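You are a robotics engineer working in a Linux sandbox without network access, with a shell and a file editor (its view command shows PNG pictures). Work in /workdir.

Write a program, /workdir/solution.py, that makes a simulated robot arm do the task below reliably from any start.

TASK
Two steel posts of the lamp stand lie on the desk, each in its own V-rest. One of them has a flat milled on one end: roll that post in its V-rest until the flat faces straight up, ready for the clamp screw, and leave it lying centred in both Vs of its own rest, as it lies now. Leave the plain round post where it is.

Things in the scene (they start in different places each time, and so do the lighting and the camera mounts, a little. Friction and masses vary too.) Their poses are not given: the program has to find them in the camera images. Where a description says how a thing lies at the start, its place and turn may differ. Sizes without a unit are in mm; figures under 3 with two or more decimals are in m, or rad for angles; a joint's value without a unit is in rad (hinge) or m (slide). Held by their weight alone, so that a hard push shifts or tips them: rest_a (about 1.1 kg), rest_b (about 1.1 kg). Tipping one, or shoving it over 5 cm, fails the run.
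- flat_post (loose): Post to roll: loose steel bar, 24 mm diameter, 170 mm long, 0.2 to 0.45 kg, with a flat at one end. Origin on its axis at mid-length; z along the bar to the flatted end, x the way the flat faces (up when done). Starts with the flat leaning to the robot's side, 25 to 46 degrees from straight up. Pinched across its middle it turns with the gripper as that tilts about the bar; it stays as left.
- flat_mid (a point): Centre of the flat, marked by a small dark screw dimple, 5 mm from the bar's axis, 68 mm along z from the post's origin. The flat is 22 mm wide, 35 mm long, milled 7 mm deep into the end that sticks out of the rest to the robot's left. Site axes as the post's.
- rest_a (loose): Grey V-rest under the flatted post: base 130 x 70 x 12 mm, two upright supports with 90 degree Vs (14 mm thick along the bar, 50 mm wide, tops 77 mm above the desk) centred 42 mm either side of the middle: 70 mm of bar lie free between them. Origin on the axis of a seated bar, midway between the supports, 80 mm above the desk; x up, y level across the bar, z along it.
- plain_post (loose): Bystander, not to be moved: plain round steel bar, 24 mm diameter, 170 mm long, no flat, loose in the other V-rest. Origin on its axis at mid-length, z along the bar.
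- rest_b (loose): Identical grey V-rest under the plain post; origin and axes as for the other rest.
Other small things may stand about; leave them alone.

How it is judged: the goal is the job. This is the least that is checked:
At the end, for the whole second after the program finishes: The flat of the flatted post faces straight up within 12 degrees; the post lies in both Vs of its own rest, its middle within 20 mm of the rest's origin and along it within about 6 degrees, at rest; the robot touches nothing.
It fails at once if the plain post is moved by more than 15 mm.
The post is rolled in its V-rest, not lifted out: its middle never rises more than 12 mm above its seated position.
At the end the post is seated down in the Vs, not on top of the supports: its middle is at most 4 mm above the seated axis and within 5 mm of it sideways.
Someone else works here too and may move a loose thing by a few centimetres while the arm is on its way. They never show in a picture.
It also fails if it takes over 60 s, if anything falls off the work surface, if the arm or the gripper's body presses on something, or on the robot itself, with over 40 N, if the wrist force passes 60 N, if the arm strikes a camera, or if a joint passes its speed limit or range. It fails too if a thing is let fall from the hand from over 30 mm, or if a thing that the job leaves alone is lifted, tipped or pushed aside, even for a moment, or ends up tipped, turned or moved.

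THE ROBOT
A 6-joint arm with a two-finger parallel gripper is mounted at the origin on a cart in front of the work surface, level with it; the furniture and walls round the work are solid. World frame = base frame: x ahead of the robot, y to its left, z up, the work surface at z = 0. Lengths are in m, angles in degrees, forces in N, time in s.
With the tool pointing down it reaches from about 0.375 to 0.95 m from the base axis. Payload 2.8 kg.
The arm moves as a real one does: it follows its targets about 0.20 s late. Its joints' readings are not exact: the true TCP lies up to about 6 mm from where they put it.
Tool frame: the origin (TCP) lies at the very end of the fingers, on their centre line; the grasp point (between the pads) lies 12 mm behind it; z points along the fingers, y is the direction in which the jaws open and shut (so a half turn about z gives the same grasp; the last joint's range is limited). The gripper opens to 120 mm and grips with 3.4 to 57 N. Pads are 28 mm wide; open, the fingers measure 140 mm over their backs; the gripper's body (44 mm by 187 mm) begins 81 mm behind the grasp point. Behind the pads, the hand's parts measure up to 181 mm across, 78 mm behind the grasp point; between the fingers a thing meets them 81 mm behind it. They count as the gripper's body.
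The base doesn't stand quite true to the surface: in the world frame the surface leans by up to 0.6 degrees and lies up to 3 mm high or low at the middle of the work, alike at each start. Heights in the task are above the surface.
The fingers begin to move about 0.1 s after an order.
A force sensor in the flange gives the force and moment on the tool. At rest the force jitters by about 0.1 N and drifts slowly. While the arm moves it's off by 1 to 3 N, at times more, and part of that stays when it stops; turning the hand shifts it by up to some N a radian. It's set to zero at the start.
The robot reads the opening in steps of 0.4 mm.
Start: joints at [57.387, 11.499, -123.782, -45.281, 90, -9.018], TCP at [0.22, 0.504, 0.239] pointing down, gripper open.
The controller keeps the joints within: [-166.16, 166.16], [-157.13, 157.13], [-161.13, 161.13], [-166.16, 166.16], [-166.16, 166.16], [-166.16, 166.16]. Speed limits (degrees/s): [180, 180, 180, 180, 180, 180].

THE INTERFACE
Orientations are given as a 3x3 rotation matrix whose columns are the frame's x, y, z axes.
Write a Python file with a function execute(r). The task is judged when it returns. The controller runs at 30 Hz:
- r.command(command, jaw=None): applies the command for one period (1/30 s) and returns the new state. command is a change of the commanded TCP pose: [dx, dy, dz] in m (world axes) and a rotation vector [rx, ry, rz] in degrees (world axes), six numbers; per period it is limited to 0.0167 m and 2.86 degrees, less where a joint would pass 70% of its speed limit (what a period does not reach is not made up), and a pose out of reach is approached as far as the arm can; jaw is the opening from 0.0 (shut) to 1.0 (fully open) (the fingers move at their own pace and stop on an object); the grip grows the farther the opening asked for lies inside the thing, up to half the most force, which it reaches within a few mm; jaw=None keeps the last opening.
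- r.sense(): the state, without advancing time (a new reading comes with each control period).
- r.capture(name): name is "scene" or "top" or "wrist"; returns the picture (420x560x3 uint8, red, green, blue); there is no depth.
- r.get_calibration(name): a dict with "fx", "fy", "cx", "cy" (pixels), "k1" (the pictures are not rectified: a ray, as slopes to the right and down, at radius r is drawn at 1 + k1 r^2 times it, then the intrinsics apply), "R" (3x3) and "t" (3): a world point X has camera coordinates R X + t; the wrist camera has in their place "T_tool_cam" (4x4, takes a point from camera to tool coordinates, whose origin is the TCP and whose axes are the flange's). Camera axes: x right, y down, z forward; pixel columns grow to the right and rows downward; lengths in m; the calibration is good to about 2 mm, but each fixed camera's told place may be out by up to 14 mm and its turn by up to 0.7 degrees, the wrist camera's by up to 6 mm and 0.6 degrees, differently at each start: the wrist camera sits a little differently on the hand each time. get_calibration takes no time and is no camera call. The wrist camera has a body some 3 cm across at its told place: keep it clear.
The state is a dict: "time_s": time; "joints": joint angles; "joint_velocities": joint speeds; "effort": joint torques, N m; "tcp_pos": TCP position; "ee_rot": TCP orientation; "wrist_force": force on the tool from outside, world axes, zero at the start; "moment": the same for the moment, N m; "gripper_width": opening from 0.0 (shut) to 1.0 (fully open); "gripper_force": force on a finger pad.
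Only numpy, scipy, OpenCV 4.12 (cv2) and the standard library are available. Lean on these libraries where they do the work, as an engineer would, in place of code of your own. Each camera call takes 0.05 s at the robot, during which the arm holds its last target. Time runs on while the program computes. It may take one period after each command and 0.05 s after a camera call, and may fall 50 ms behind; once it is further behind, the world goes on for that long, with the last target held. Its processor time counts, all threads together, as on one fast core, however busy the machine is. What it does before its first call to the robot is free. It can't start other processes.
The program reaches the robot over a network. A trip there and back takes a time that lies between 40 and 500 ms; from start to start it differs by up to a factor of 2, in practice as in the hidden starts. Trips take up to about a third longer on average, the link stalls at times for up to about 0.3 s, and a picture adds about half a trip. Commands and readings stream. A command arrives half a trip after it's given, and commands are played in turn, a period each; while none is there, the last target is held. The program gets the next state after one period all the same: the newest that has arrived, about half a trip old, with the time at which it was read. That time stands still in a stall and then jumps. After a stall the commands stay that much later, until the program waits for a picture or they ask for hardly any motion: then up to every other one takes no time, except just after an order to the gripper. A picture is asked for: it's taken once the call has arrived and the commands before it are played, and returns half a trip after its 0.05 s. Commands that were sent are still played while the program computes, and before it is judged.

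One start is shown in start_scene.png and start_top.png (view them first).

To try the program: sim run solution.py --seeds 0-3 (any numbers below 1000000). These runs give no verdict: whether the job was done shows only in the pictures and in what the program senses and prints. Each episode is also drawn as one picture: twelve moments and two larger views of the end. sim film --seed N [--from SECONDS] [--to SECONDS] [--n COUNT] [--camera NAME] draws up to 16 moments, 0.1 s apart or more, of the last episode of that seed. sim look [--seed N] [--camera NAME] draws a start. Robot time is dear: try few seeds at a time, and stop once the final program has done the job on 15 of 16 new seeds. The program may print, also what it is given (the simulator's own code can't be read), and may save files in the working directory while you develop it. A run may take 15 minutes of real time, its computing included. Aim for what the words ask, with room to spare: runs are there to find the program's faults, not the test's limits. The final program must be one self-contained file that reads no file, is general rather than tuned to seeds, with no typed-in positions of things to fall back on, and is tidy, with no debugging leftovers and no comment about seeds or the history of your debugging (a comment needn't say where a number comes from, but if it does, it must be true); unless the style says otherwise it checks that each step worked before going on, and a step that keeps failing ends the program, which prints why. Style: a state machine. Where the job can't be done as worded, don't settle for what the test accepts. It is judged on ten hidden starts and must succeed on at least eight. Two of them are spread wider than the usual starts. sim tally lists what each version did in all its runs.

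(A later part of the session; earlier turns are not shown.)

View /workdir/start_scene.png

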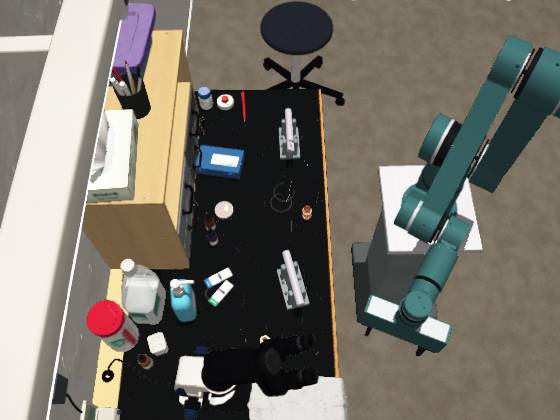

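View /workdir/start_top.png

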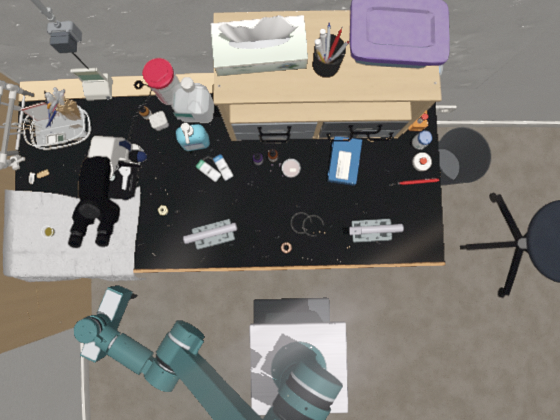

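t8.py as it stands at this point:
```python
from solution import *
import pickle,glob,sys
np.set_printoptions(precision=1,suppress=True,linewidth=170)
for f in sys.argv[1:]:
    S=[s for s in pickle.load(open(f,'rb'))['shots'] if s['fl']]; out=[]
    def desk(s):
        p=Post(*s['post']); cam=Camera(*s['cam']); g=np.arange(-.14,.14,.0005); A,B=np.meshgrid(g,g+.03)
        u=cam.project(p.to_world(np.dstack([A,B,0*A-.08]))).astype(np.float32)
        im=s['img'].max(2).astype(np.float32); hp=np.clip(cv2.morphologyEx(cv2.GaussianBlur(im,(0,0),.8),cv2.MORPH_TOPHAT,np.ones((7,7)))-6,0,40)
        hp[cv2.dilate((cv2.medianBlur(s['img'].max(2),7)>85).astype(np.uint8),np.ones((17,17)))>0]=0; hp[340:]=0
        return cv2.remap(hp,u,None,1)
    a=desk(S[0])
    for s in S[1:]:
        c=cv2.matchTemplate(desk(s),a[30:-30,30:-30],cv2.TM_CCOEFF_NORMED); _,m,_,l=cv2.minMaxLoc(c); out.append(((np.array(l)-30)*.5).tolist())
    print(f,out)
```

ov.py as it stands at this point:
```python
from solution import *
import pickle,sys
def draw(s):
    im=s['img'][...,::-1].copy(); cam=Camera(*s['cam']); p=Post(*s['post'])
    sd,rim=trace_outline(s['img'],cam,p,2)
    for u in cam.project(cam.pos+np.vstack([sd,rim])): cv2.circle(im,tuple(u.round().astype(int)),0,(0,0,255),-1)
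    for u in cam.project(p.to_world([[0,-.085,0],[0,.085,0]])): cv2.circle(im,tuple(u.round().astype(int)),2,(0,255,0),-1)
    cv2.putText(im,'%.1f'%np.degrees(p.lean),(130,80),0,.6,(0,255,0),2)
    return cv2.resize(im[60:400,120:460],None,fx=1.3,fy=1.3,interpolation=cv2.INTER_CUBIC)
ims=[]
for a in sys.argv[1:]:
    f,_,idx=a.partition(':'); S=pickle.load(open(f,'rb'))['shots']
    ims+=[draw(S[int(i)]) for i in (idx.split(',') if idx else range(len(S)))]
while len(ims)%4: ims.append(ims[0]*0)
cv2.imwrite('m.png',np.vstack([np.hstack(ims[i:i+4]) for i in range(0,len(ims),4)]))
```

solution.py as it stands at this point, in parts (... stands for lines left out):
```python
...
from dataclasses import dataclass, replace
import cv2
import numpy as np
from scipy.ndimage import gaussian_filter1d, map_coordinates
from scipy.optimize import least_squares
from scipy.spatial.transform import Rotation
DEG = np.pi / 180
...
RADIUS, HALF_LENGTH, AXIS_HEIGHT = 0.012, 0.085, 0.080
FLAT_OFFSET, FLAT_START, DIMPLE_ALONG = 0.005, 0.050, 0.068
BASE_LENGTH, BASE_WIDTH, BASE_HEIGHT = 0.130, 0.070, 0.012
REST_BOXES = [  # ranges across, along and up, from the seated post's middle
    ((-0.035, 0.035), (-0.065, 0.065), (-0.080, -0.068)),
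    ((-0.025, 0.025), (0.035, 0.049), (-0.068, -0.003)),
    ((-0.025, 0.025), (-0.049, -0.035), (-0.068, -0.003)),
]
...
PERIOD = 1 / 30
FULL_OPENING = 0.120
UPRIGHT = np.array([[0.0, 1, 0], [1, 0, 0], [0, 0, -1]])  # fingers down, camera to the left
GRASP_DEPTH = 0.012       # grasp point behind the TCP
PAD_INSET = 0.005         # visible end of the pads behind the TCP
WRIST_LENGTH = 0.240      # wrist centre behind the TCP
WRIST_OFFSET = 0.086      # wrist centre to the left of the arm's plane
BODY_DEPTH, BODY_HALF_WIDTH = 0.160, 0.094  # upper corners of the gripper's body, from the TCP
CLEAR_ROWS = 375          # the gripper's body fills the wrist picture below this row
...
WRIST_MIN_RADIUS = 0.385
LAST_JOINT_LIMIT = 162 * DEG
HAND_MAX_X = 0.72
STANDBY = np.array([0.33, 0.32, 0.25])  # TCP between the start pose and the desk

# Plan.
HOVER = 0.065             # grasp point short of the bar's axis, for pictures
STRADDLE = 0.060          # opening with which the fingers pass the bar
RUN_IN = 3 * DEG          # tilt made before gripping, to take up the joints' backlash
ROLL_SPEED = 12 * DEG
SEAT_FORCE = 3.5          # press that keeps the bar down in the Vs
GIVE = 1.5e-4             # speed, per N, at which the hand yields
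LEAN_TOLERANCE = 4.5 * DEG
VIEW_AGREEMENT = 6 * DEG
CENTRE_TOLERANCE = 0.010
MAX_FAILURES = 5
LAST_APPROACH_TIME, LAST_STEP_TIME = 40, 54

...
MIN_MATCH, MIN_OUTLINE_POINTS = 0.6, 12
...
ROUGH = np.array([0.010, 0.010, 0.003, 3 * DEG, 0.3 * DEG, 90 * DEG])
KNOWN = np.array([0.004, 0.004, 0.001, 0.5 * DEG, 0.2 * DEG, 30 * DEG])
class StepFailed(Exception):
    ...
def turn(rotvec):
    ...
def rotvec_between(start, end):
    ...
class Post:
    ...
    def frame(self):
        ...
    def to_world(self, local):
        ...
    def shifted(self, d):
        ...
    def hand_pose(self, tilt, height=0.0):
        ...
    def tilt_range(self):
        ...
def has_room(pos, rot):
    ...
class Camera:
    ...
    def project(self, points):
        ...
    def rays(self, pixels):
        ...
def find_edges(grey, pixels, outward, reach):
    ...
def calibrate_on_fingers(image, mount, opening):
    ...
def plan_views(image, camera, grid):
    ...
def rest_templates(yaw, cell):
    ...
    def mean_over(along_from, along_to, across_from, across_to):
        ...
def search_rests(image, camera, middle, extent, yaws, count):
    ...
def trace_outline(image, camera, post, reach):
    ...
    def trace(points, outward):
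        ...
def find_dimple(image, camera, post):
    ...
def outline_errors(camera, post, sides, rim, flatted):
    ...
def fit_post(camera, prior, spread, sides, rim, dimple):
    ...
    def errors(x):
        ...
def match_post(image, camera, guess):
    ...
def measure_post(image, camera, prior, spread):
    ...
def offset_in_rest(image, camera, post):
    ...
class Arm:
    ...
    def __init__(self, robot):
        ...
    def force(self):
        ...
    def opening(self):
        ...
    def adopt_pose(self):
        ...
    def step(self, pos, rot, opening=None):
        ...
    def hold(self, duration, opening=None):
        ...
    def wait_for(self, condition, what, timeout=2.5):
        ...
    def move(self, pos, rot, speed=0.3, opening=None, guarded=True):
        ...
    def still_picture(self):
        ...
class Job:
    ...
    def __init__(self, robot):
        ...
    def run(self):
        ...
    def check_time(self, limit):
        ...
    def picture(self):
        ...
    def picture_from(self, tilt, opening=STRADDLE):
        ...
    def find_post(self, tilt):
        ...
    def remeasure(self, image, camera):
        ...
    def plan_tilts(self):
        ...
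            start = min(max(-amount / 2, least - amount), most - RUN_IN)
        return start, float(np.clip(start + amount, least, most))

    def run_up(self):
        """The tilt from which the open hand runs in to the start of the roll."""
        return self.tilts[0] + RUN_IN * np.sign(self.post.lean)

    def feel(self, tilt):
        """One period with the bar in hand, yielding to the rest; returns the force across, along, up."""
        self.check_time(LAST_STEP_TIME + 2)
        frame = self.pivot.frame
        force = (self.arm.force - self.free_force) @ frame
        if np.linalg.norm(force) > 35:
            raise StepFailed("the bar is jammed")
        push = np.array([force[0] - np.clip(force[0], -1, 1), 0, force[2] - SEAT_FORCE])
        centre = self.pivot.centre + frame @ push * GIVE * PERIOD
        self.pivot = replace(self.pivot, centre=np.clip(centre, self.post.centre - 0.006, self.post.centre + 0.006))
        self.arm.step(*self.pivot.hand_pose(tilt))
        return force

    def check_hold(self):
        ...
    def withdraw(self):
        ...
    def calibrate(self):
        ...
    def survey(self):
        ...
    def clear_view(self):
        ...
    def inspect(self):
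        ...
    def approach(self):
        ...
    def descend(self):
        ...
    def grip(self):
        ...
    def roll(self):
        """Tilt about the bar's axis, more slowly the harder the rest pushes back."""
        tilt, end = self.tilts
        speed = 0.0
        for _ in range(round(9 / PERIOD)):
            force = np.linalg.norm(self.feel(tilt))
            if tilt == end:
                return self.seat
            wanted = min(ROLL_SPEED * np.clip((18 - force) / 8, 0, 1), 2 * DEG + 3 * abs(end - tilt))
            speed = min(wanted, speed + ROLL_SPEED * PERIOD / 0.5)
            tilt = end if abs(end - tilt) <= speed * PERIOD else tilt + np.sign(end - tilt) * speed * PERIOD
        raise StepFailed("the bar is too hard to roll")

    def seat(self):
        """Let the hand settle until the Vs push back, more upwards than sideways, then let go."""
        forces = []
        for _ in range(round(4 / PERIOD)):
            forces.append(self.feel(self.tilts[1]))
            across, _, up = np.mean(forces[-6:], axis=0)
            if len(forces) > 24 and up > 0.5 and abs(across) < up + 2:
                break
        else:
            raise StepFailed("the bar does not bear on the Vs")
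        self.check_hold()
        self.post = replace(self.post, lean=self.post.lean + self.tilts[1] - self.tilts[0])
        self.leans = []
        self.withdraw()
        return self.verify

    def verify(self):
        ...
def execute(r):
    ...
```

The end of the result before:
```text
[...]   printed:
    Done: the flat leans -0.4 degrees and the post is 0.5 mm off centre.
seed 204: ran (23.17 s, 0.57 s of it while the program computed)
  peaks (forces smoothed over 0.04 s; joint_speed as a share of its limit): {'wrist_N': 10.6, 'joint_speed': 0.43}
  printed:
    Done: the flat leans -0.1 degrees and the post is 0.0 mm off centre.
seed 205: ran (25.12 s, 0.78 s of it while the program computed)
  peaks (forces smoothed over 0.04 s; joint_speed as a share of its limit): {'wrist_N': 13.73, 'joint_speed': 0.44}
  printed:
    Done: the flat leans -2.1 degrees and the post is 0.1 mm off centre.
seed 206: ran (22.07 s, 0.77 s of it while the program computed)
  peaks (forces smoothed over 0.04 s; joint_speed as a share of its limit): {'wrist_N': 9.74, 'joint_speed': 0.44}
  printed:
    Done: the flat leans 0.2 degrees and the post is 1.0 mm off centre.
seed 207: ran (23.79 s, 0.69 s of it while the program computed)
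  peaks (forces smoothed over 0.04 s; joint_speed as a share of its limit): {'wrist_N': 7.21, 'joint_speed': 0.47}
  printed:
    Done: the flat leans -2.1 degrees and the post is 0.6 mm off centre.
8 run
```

```bash
cd /workdir; mv d/r_* old2; cat solution.py hook.py > dev.py; sim run dev.py --seeds 200; python3 -c "
import pickle,numpy as np,glob
np.set_printoptions(precision=1,suppress=True,linewidth=170)
for f in glob.glob('d/r_*'):
    d=pickle.load(open(f,'rb')); F=np.array(d['feel']) if d['feel'] else d['rolls'][0]; print(F[::9])
    T=F[-1,0]
    L=d['log']; f0=np.mean([s['wrist_force'] for s in L if F[0,0]-1.3<s['time_s']<F[0,0]-.9],0)
    for s in [s for s in L if T-.2<s['time_s']<T+1.2][::4]: print(round(s['time_s'],2),s['wrist_force']-f0,s['tcp_pos']*1e3,round(s['gripper_width']*120))
"; python3 t8.py d/r_*; python3 ov.py d/r_*
```

View /workdir/m.png

```text
seed 200: ran (40.55 s, 1.09 s of it while the program computed)
  peaks (forces smoothed over 0.04 s; joint_speed as a share of its limit): {'wrist_N': 9.42, 'joint_speed': 0.44}
  printed:
      5.7 [566.5  84.9  77.1] [-10.6   0.1 -45.2] True True q [  -1   27 -125  -62   91  -81]
      8.4 [565.9  85.   78.1] [-10.5  -0.  -45.5] True True q [   3   51 -140 -131   83  -78]
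      10.8 [566.6  84.9  78.2] [-10.5  -0.  -45.5] True True q [   2   58 -133 -127   84  -79]
      touch at 25.8
    seat failed: the bar does not bear on the Vs
      24.8 [565.3  84.6  76.9] [-10.7  -0.   -8.7] True True q [   0   28 -125  -63   90  -80]
      26.5 [565.5  84.2  77.1] [-10.8  -0.   -8.2] True True q [   1   30 -131  -78   89  -79]
      28.8 [566.3  84.3  77.3] [-10.7  -0.   -8. ] True True q [   0   40 -127  -82   89  -79]
      touch at 24.7
      roll [ 13.5 -27.5] [33.8  4.1] F0 [3.2 0.7 1.3] min [-5.7 -1.9 -3.1] max [5.1 1.8 8.9] end [-1.6  1.5  0.4] off [-0.2  0.  -1. ] maxup 1.7
      36.6 [565.9  85.4  76.1] [-10.6   0.1   4.6] True True q [  -2   31 -107  -30   93  -81]
      39.0 [565.7  84.8  77.3] [-10.6   0.    1.2] True True q [   1   33 -134  -89   88  -78]
    Done: the flat leans 2.9 degrees and the post is 0.6 mm off centre.
    d/r_0.0327_0.5134.pk mount [-0.   2.  -2.6] top [array([564.,  76., -10.]), array([ 432., -132.,  -20.])]
seed 200 drawn, picture: /workdir/pics/film_39_200.png
1 run
[[ 13.5 -27.5   3.2   0.7   1.3   0.   -0.   -0. ]
 [ 13.7 -26.3   3.    0.7   1.3   0.1   0.   -0.1]
 [ 14.1 -23.1   4.2   0.    3.5   0.2   0.   -0.1]
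 [ 14.3 -19.5   3.3  -1.7   5.2   0.3   0.   -0.1]
 [ 14.6 -15.9   4.8  -0.6   5.8   0.5   0.   -0. ]
 [ 15.  -12.3   3.8   0.8   7.7   0.6   0.    0.1]
 [ 15.3  -8.7   4.    0.3   8.8   0.8   0.    0.3]
 [ 15.6  -5.1   3.9   1.    8.4   0.9   0.    0.5]
 [ 15.9  -1.5   4.6   0.9   6.3   1.1   0.    0.7]
 [ 16.2   2.1   3.7   1.4   7.3   1.2   0.    0.9]
 [ 16.5   5.7   3.8   0.6   6.6   1.3   0.    1. ]
 [ 16.6   9.3   3.7   0.6   6.6   1.5   0.    1.2]
 [ 17.1  12.9   3.6   1.    6.4   1.6   0.    1.3]
 [ 17.3  16.2   3.4   0.5   6.7   1.7   0.    1.4]
 [ 17.6  17.7   2.4   0.8   6.4   1.8   0.    1.6]
 [ 18.   18.    2.6   0.8   3.3   1.9   0.    1.7]
 [ 18.2  18.   -3.9  -0.1  -1.4   1.8   0.    1.4]
 [ 18.6  18.   -5.4   0.    2.    1.6   0.    1.3]
 [ 18.6  18.   -5.3   0.    2.1   1.4   0.    1.2]
 [ 19.2  18.   -5.1   0.2   2.7   1.2   0.    1.2]
 [ 19.4  18.   -5.3   0.    2.5   1.    0.    1.1]
 [ 19.8  18.   -5.4   0.2   2.3   0.9   0.    1.1]
 [ 20.   18.   -5.1   0.2   2.8   0.7   0.    1.1]
 [ 20.3  18.   -4.4  -0.1   0.2   0.5   0.    1. ]
 [ 20.7  18.   -1.3   1.2  -2.5   0.4  -0.    0.8]
 [ 21.   18.   -0.7   0.9  -2.7   0.4  -0.    0.5]
 [ 21.2  18.   -0.8   0.8  -2.5   0.4   0.    0.2]
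 [ 21.6  18.   -1.7   1.1  -2.5   0.4  -0.   -0.1]
 [ 31.7  -4.1  -1.3   0.    1.3  -0.    0.   -0. ]
 [ 32.   -2.7  -1.7   0.3   0.8  -0.    0.   -0.1]
 [ 32.3   0.7  -1.8   0.1   1.2  -0.1   0.   -0.3]
 [ 32.6   3.2  -3.6   0.1   2.8  -0.1   0.   -0.3]
 [ 32.9   4.1   0.1  -0.7  -0.5  -0.2   0.   -0.4]
 [ 33.2   4.1   1.   -0.6  -2.   -0.2   0.   -0.6]
 [ 33.5   4.1   0.3   0.2  -0.6  -0.2   0.   -0.8]]
33.58 [-1.9  2.3 -1.1] [565.2  85.2  65.1] 24
33.7 [-2.7  2.9  1. ] [565.2  85.2  65.1] 24
33.83 [-3.9  3.2  2.4] [565.2  85.2  65. ] 24
33.98 [-3.4  3.2  1.9] [565.3  85.1  65. ] 24
34.12 [-3.3  3.6  1.8] [565.3  85.1  65. ] 24
34.25 [-1.   1.8 -0.6] [565.7  84.3  65.1] 28
34.39 [-0.9  1.2 -0.8] [566.   84.   65.3] 56
34.52 [-1.1  0.8 -0.8] [566.1  84.   65.3] 60
34.62 [-1.1  1.1 -0.9] [566.1  84.   65.3] 60
34.78 [-0.6  1.3 -0.7] [566.1  84.   65.3] 60
34.86 [-0.4  1.4 -0.9] [565.   83.9  65. ] 60
34.86 [-0.4  1.4 -0.9] [565.   83.9  65. ] 60
d/r_0.0327_0.5134.pk [[0.5, -0.5], [0.0, -0.5], [0.5, 1.0], [0.5, 1.0], [0.5, 1.0], [0.0, 0.5], [0.5, 0.0]]
```

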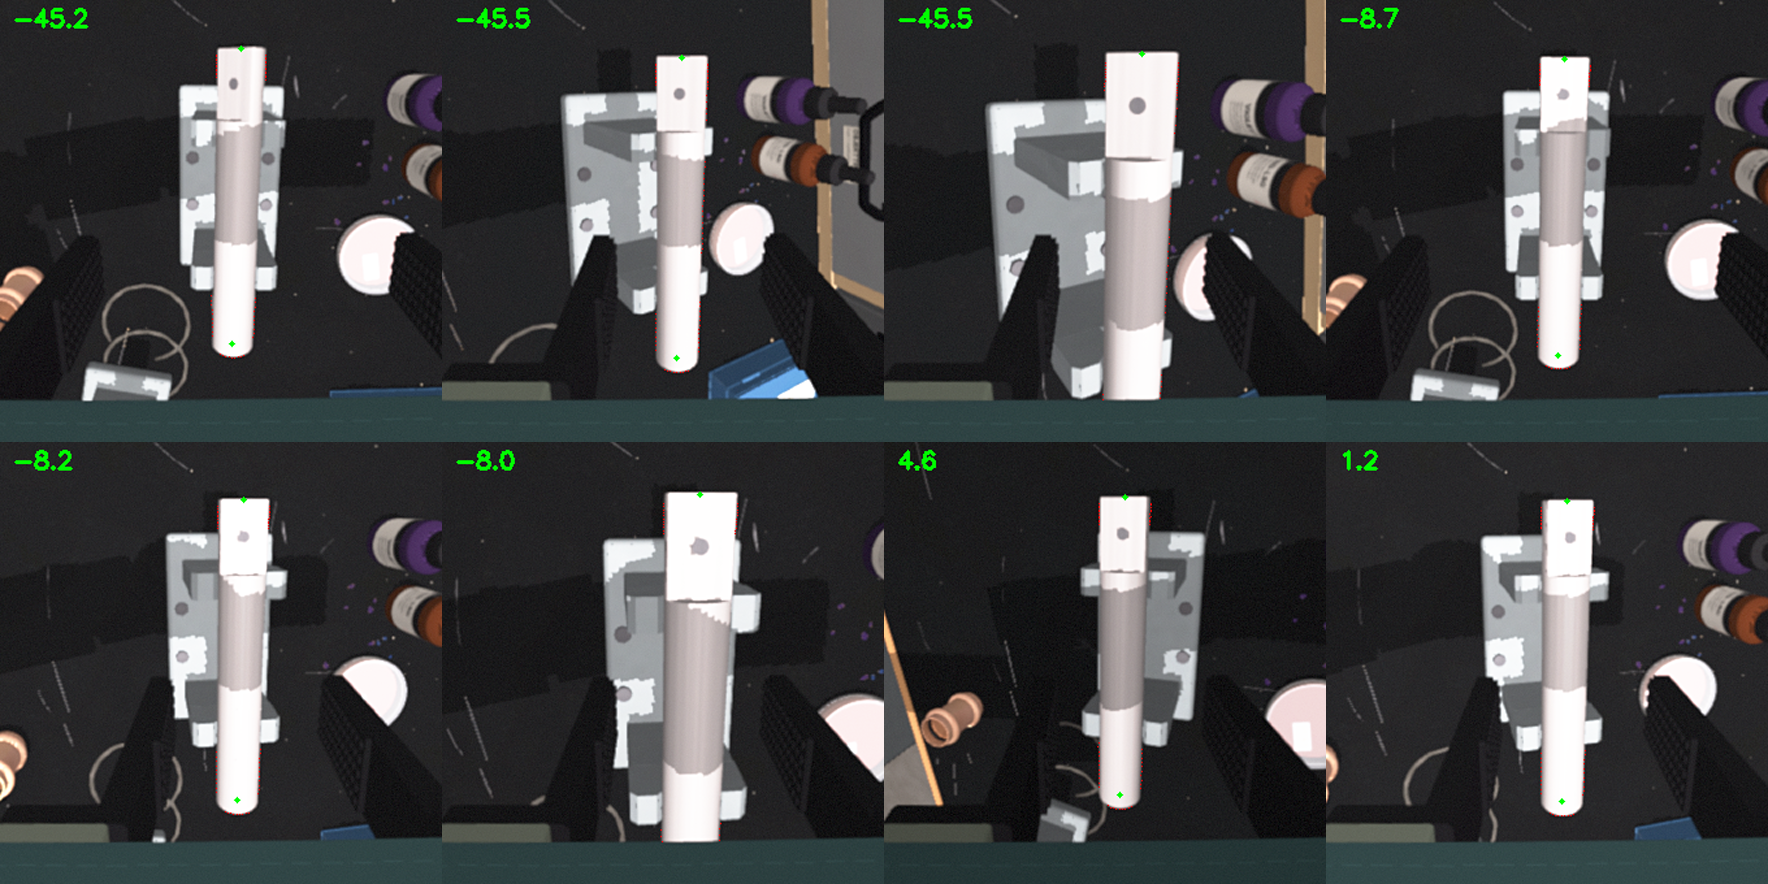

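```bash
cd /workdir; python3 - <<'E'
s=open('solution.py').read()
def rep(a,b):
    global s
    assert s.count(a)==1,a; s=s.replace(a,b)
rep("SEAT_FORCE = 3.5          # press that keeps the bar down in the Vs\n","ROLL_PRESS = 3.5          # force that keeps the bar down in the Vs as it rolls\nSEAT_PRESS = 6.5          # force that slides it to the bottom of the Vs before letting go\n")
rep("def feel(self, tilt):","def feel(self, tilt, press):")
rep("force[2] - SEAT_FORCE","force[2] - press")
rep("self.feel(tilt))","self.feel(tilt, ROLL_PRESS))")
rep("self.feel(self.tilts[1])","self.feel(self.tilts[1], SEAT_PRESS)")
rep("range(round(4 / PERIOD))","range(round(5 / PERIOD))")
open('solution.py','w').write(s)
E
sim run solution.py --seeds 200 | grep -v drawn; sim run solution.py --seeds 300-307 | grep -v drawn
```

```text
seed 200: ran (27.74 s, 0.79 s of it while the program computed)
  peaks (forces smoothed over 0.04 s; joint_speed as a share of its limit): {'wrist_N': 9.35, 'joint_speed': 0.44}
  printed:
    Done: the flat leans -0.8 degrees and the post is 1.2 mm off centre.
1 run
seed 300: ran (26.62 s, 1.02 s of it while the program computed)
  peaks (forces smoothed over 0.04 s; joint_speed as a share of its limit): {'wrist_N': 7.88, 'joint_speed': 0.45}
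  printed:
    Done: the flat leans -0.1 degrees and the post is 0.6 mm off centre.
seed 301: ran (30.03 s, 1.53 s of it while the program computed)
  peaks (forces smoothed over 0.04 s; joint_speed as a share of its limit): {'wrist_N': 6.78, 'joint_speed': 0.36}
  printed:
    Done: the flat leans 1.0 degrees and the post is 0.1 mm off centre.
seed 302: ran (28.02 s, 1.18 s of it while the program computed)
  peaks (forces smoothed over 0.04 s; joint_speed as a share of its limit): {'wrist_N': 10.79, 'joint_speed': 0.38}
  printed:
    Done: the flat leans -1.9 degrees and the post is 0.4 mm off centre.
seed 303: ran (26.95 s, 1.21 s of it while the program computed)
  peaks (forces smoothed over 0.04 s; joint_speed as a share of its limit): {'wrist_N': 7.72, 'joint_speed': 0.35}
  printed:
    Done: the flat leans 1.0 degrees and the post is 0.5 mm off centre.
seed 304: ran (24.4 s, 0.94 s of it while the program computed)
  peaks (forces smoothed over 0.04 s; joint_speed as a share of its limit): {'wrist_N': 9.25, 'joint_speed': 0.46}
  printed:
    Done: the flat leans 0.1 degrees and the post is 0.8 mm off centre.
seed 305: ran (28.12 s, 1.66 s of it while the program computed)
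  peaks (forces smoothed over 0.04 s; joint_speed as a share of its limit): {'wrist_N': 10.81, 'joint_speed': 0.37}
  printed:
    Done: the flat leans -2.5 degrees and the post is 0.2 mm off centre.
seed 306: ran (28.77 s, 1.34 s of it while the program computed)
  peaks (forces smoothed over 0.04 s; joint_speed as a share of its limit): {'wrist_N': 5.67, 'joint_speed': 0.36}
  printed:
    Done: the flat leans -0.2 degrees and the post is 0.2 mm off centre.
seed 307: ran (24.56 s, 0.67 s of it while the program computed)
  peaks (forces smoothed over 0.04 s; joint_speed as a share of its limit): {'wrist_N': 13.14, 'joint_speed': 0.51}
  printed:
    Done: the flat leans -1.4 degrees and the post is 0.4 mm off centre.
8 run
```

```bash
cd /workdir; sim run solution.py --seeds 308-315 | grep -v drawn; sim tally; python3 -c "
import cv2,glob,numpy as np
ims=[]
for s in range(300,316):
    im=cv2.imread(glob.glob(f'pics/film_*_{s}.png')[0]); w=cv2.convertScaleAbs(im[675+40:675+410,200:440],alpha=1.4); t=im[675+110:675+310,720:1120]
    t=cv2.resize(t,(480,240)); w=cv2.resize(w,(156,240)); c=np.hstack([w,t]); cv2.putText(c,str(s),(3,18),0,.6,(0,255,0),2); ims.append(c)
ims+= [ims[0]*0]*2
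cv2.imwrite('m.png',np.vstack([np.hstack(ims[i:i+3]) for i in range(0,18,3)]))"
```

View /workdir/m.png

```text
seed 308: ran (27.35 s, 1.12 s of it while the program computed)
  peaks (forces smoothed over 0.04 s; joint_speed as a share of its limit): {'wrist_N': 7.36, 'joint_speed': 0.33}
  printed:
    Done: the flat leans -0.2 degrees and the post is 0.2 mm off centre.
seed 309: ran (22.22 s, 0.84 s of it while the program computed)
  peaks (forces smoothed over 0.04 s; joint_speed as a share of its limit): {'wrist_N': 8.04, 'joint_speed': 0.41}
  printed:
    Done: the flat leans -0.6 degrees and the post is 0.4 mm off centre.
seed 310: ran (22.77 s, 0.77 s of it while the program computed)
  peaks (forces smoothed over 0.04 s; joint_speed as a share of its limit): {'wrist_N': 16.02, 'joint_speed': 0.43}
  printed:
    Done: the flat leans -1.1 degrees and the post is 0.1 mm off centre.
seed 311: ran (24.58 s, 0.88 s of it while the program computed)
  peaks (forces smoothed over 0.04 s; joint_speed as a share of its limit): {'wrist_N': 22.94, 'joint_speed': 0.5}
  printed:
    Done: the flat leans -1.3 degrees and the post is 0.1 mm off centre.
seed 312: ran (24.8 s, 0.82 s of it while the program computed)
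  peaks (forces smoothed over 0.04 s; joint_speed as a share of its limit): {'wrist_N': 5.58, 'joint_speed': 0.36}
  printed:
    Done: the flat leans 1.3 degrees and the post is 0.8 mm off centre.
seed 313: ran (23.57 s, 0.79 s of it while the program computed)
  peaks (forces smoothed over 0.04 s; joint_speed as a share of its limit): {'wrist_N': 15.96, 'joint_speed': 0.38}
  printed:
    Done: the flat leans -0.0 degrees and the post is 0.2 mm off centre.
seed 314: ran (26.72 s, 1.04 s of it while the program computed)
  peaks (forces smoothed over 0.04 s; joint_speed as a share of its limit): {'wrist_N': 6.66, 'joint_speed': 0.36}
  printed:
    Done: the flat leans -1.4 degrees and the post is 0.0 mm off centre.
seed 315: ran (37.59 s, 1.18 s of it while the program computed)
  peaks (forces smoothed over 0.04 s; joint_speed as a share of its limit): {'wrist_N': 9.96, 'joint_speed': 0.36}
  printed:
    The flat still leans 13.5 degrees.
    Done: the flat leans -2.8 degrees and the post is 0.9 mm off centre.
8 run
version 1, p0.py: 1 runs, on seeds 0; peak wrist force 0 N, highest fall 0 mm, largest shift of a thing to be left alone 0 mm
version 2, p1.py: 2 runs, on seeds 0-1; peak wrist force 2 N, highest fall 0 mm, largest shift of a thing to be left alone 0 mm
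version 3, p2.py: 2 runs, on seeds 0-1; peak wrist force 24 N, highest fall 0 mm, largest shift of a thing to be left alone 0 mm
version 4, p3.py: 4 runs, on seeds 0-3; peak wrist force 0 N, highest fall 0 mm, largest shift of a thing to be left alone 0 mm
version 5, dev.py: 4 runs, on seeds 0-3; peak wrist force 9 N, highest fall 0 mm, largest shift of a thing to be left alone 0 mm
version 6, dev.py: 6 runs, on seeds 2-7; peak wrist force 10 N, highest fall 0 mm, largest shift of a thing to be left alone 0 mm
version 7, dev_inj.py: 3 runs, on seeds 4-6; peak wrist force 11 N, highest fall 0 mm, largest shift of a thing to be left alone 0 mm
version 8, dev.py: 8 runs, on seeds 100-107; peak wrist force 11 N, highest fall 0 mm, largest shift of a thing to be left alone 0 mm
version 9, solution.py: 8 runs, on seeds 200-207; peak wrist force 14 N, highest fall 0 mm, largest shift of a thing to be left alone 0 mm
version 10, dev.py: 1 runs, on seeds 200; peak wrist force 9 N, highest fall 0 mm, largest shift of a thing to be left alone 0 mm
version 11, solution.py as it stands: 17 runs, on seeds 200,300-315; peak wrist force 23 N, highest fall 0 mm, largest shift of a thing to be left alone 0 mm
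```

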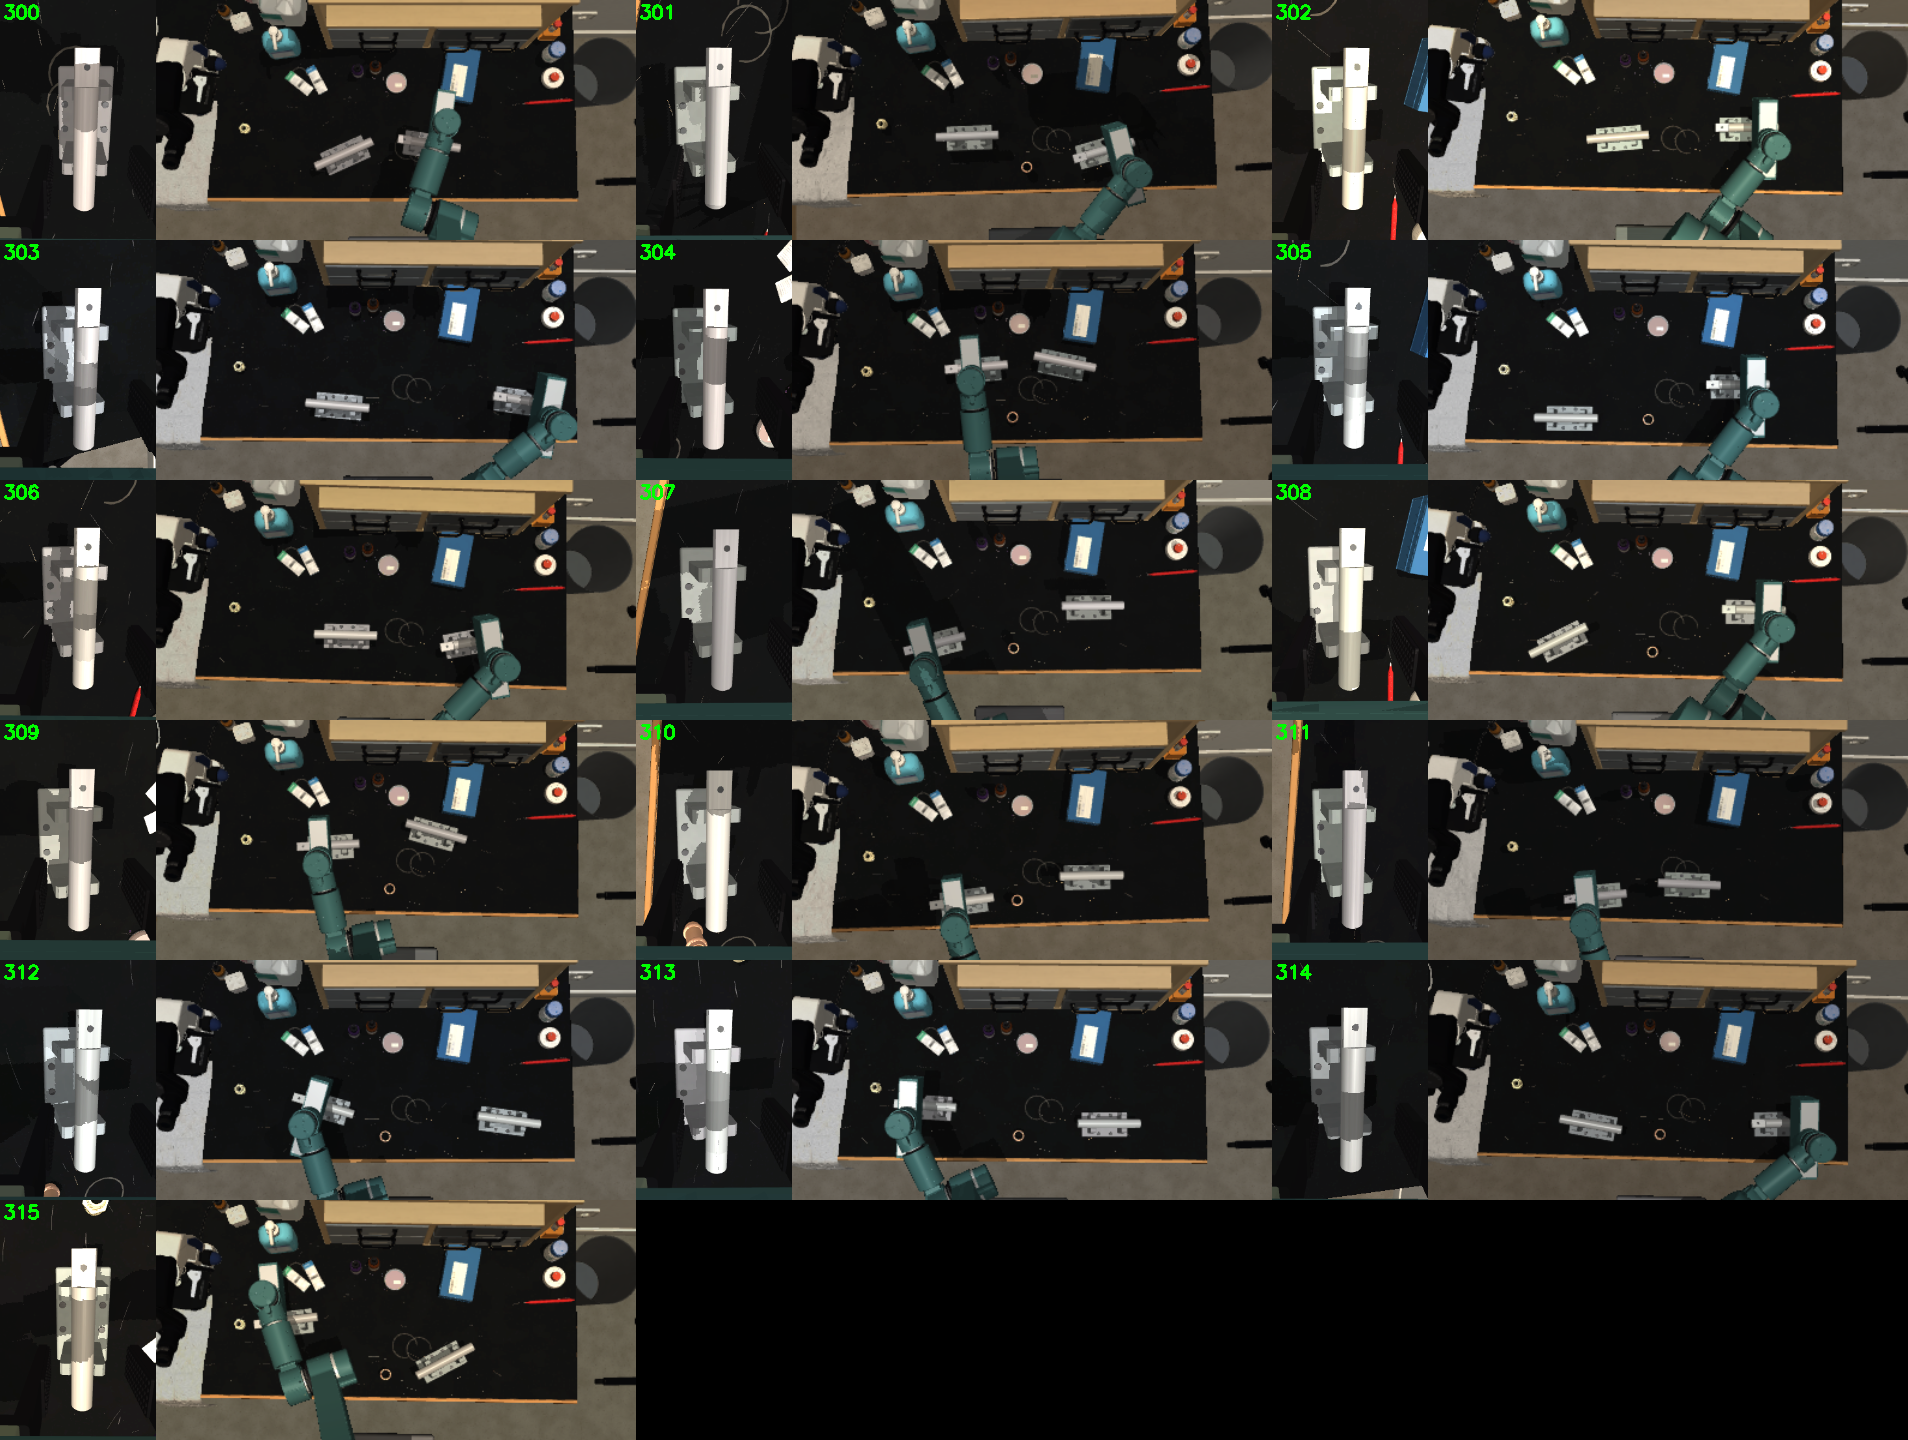

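```bash
cd /workdir; sim film --seed 315 --from 11 --to 37.5 --n 16 --camera wrist; sim film --seed 311 --from 11 --to 22 --n 12 --camera wrist; mkdir -p scratch; mv base.py vision.py p?.py t?.py dev*.py hook.py inj.py kin.py sh.py ov.py d old old2 m.png m2.png scratch/; rm -rf __pycache__; ls; grep -n -i "seed\|pickle\|open(" solution.py
```

```text
picture: /workdir/pics/part_1_315.png
picture: /workdir/pics/part_2_311.png
pics
scratch
solution.py
start_scene.png
start_top.png
```

View /workdir/pics/part_1_315.png

View /workdir/pics/part_2_311.png

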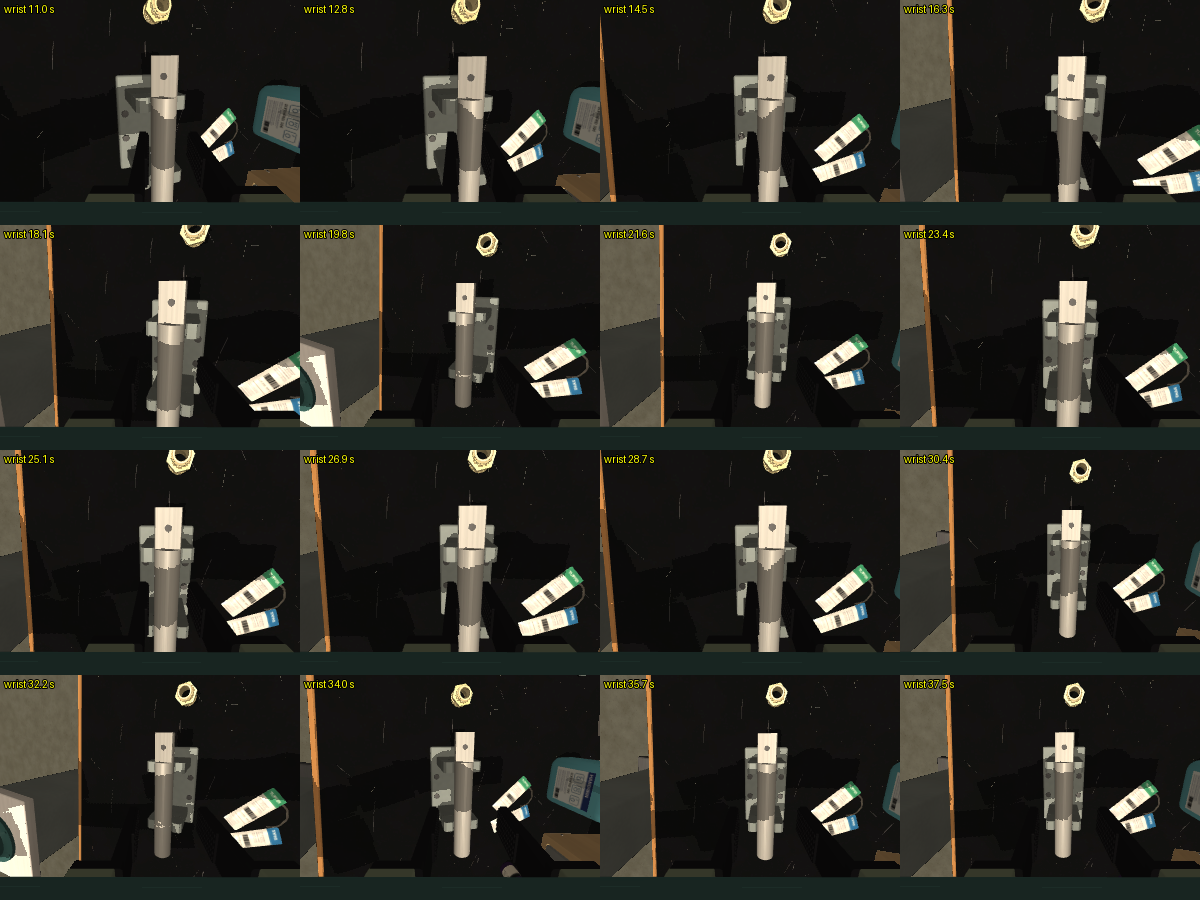

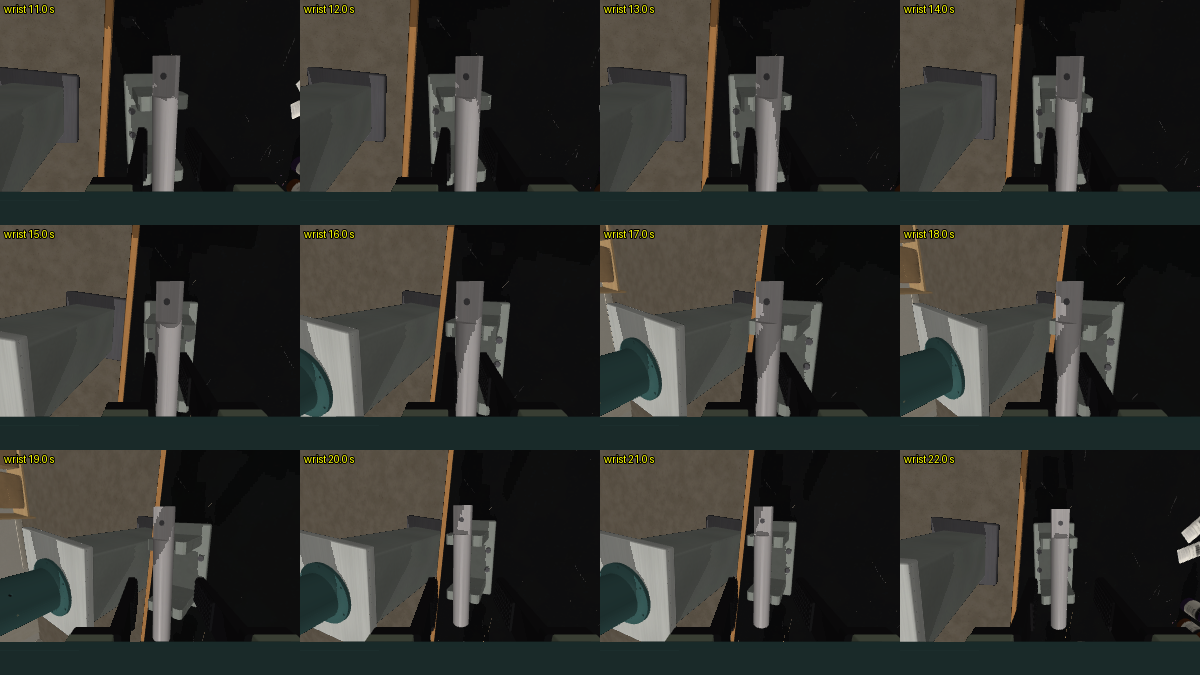

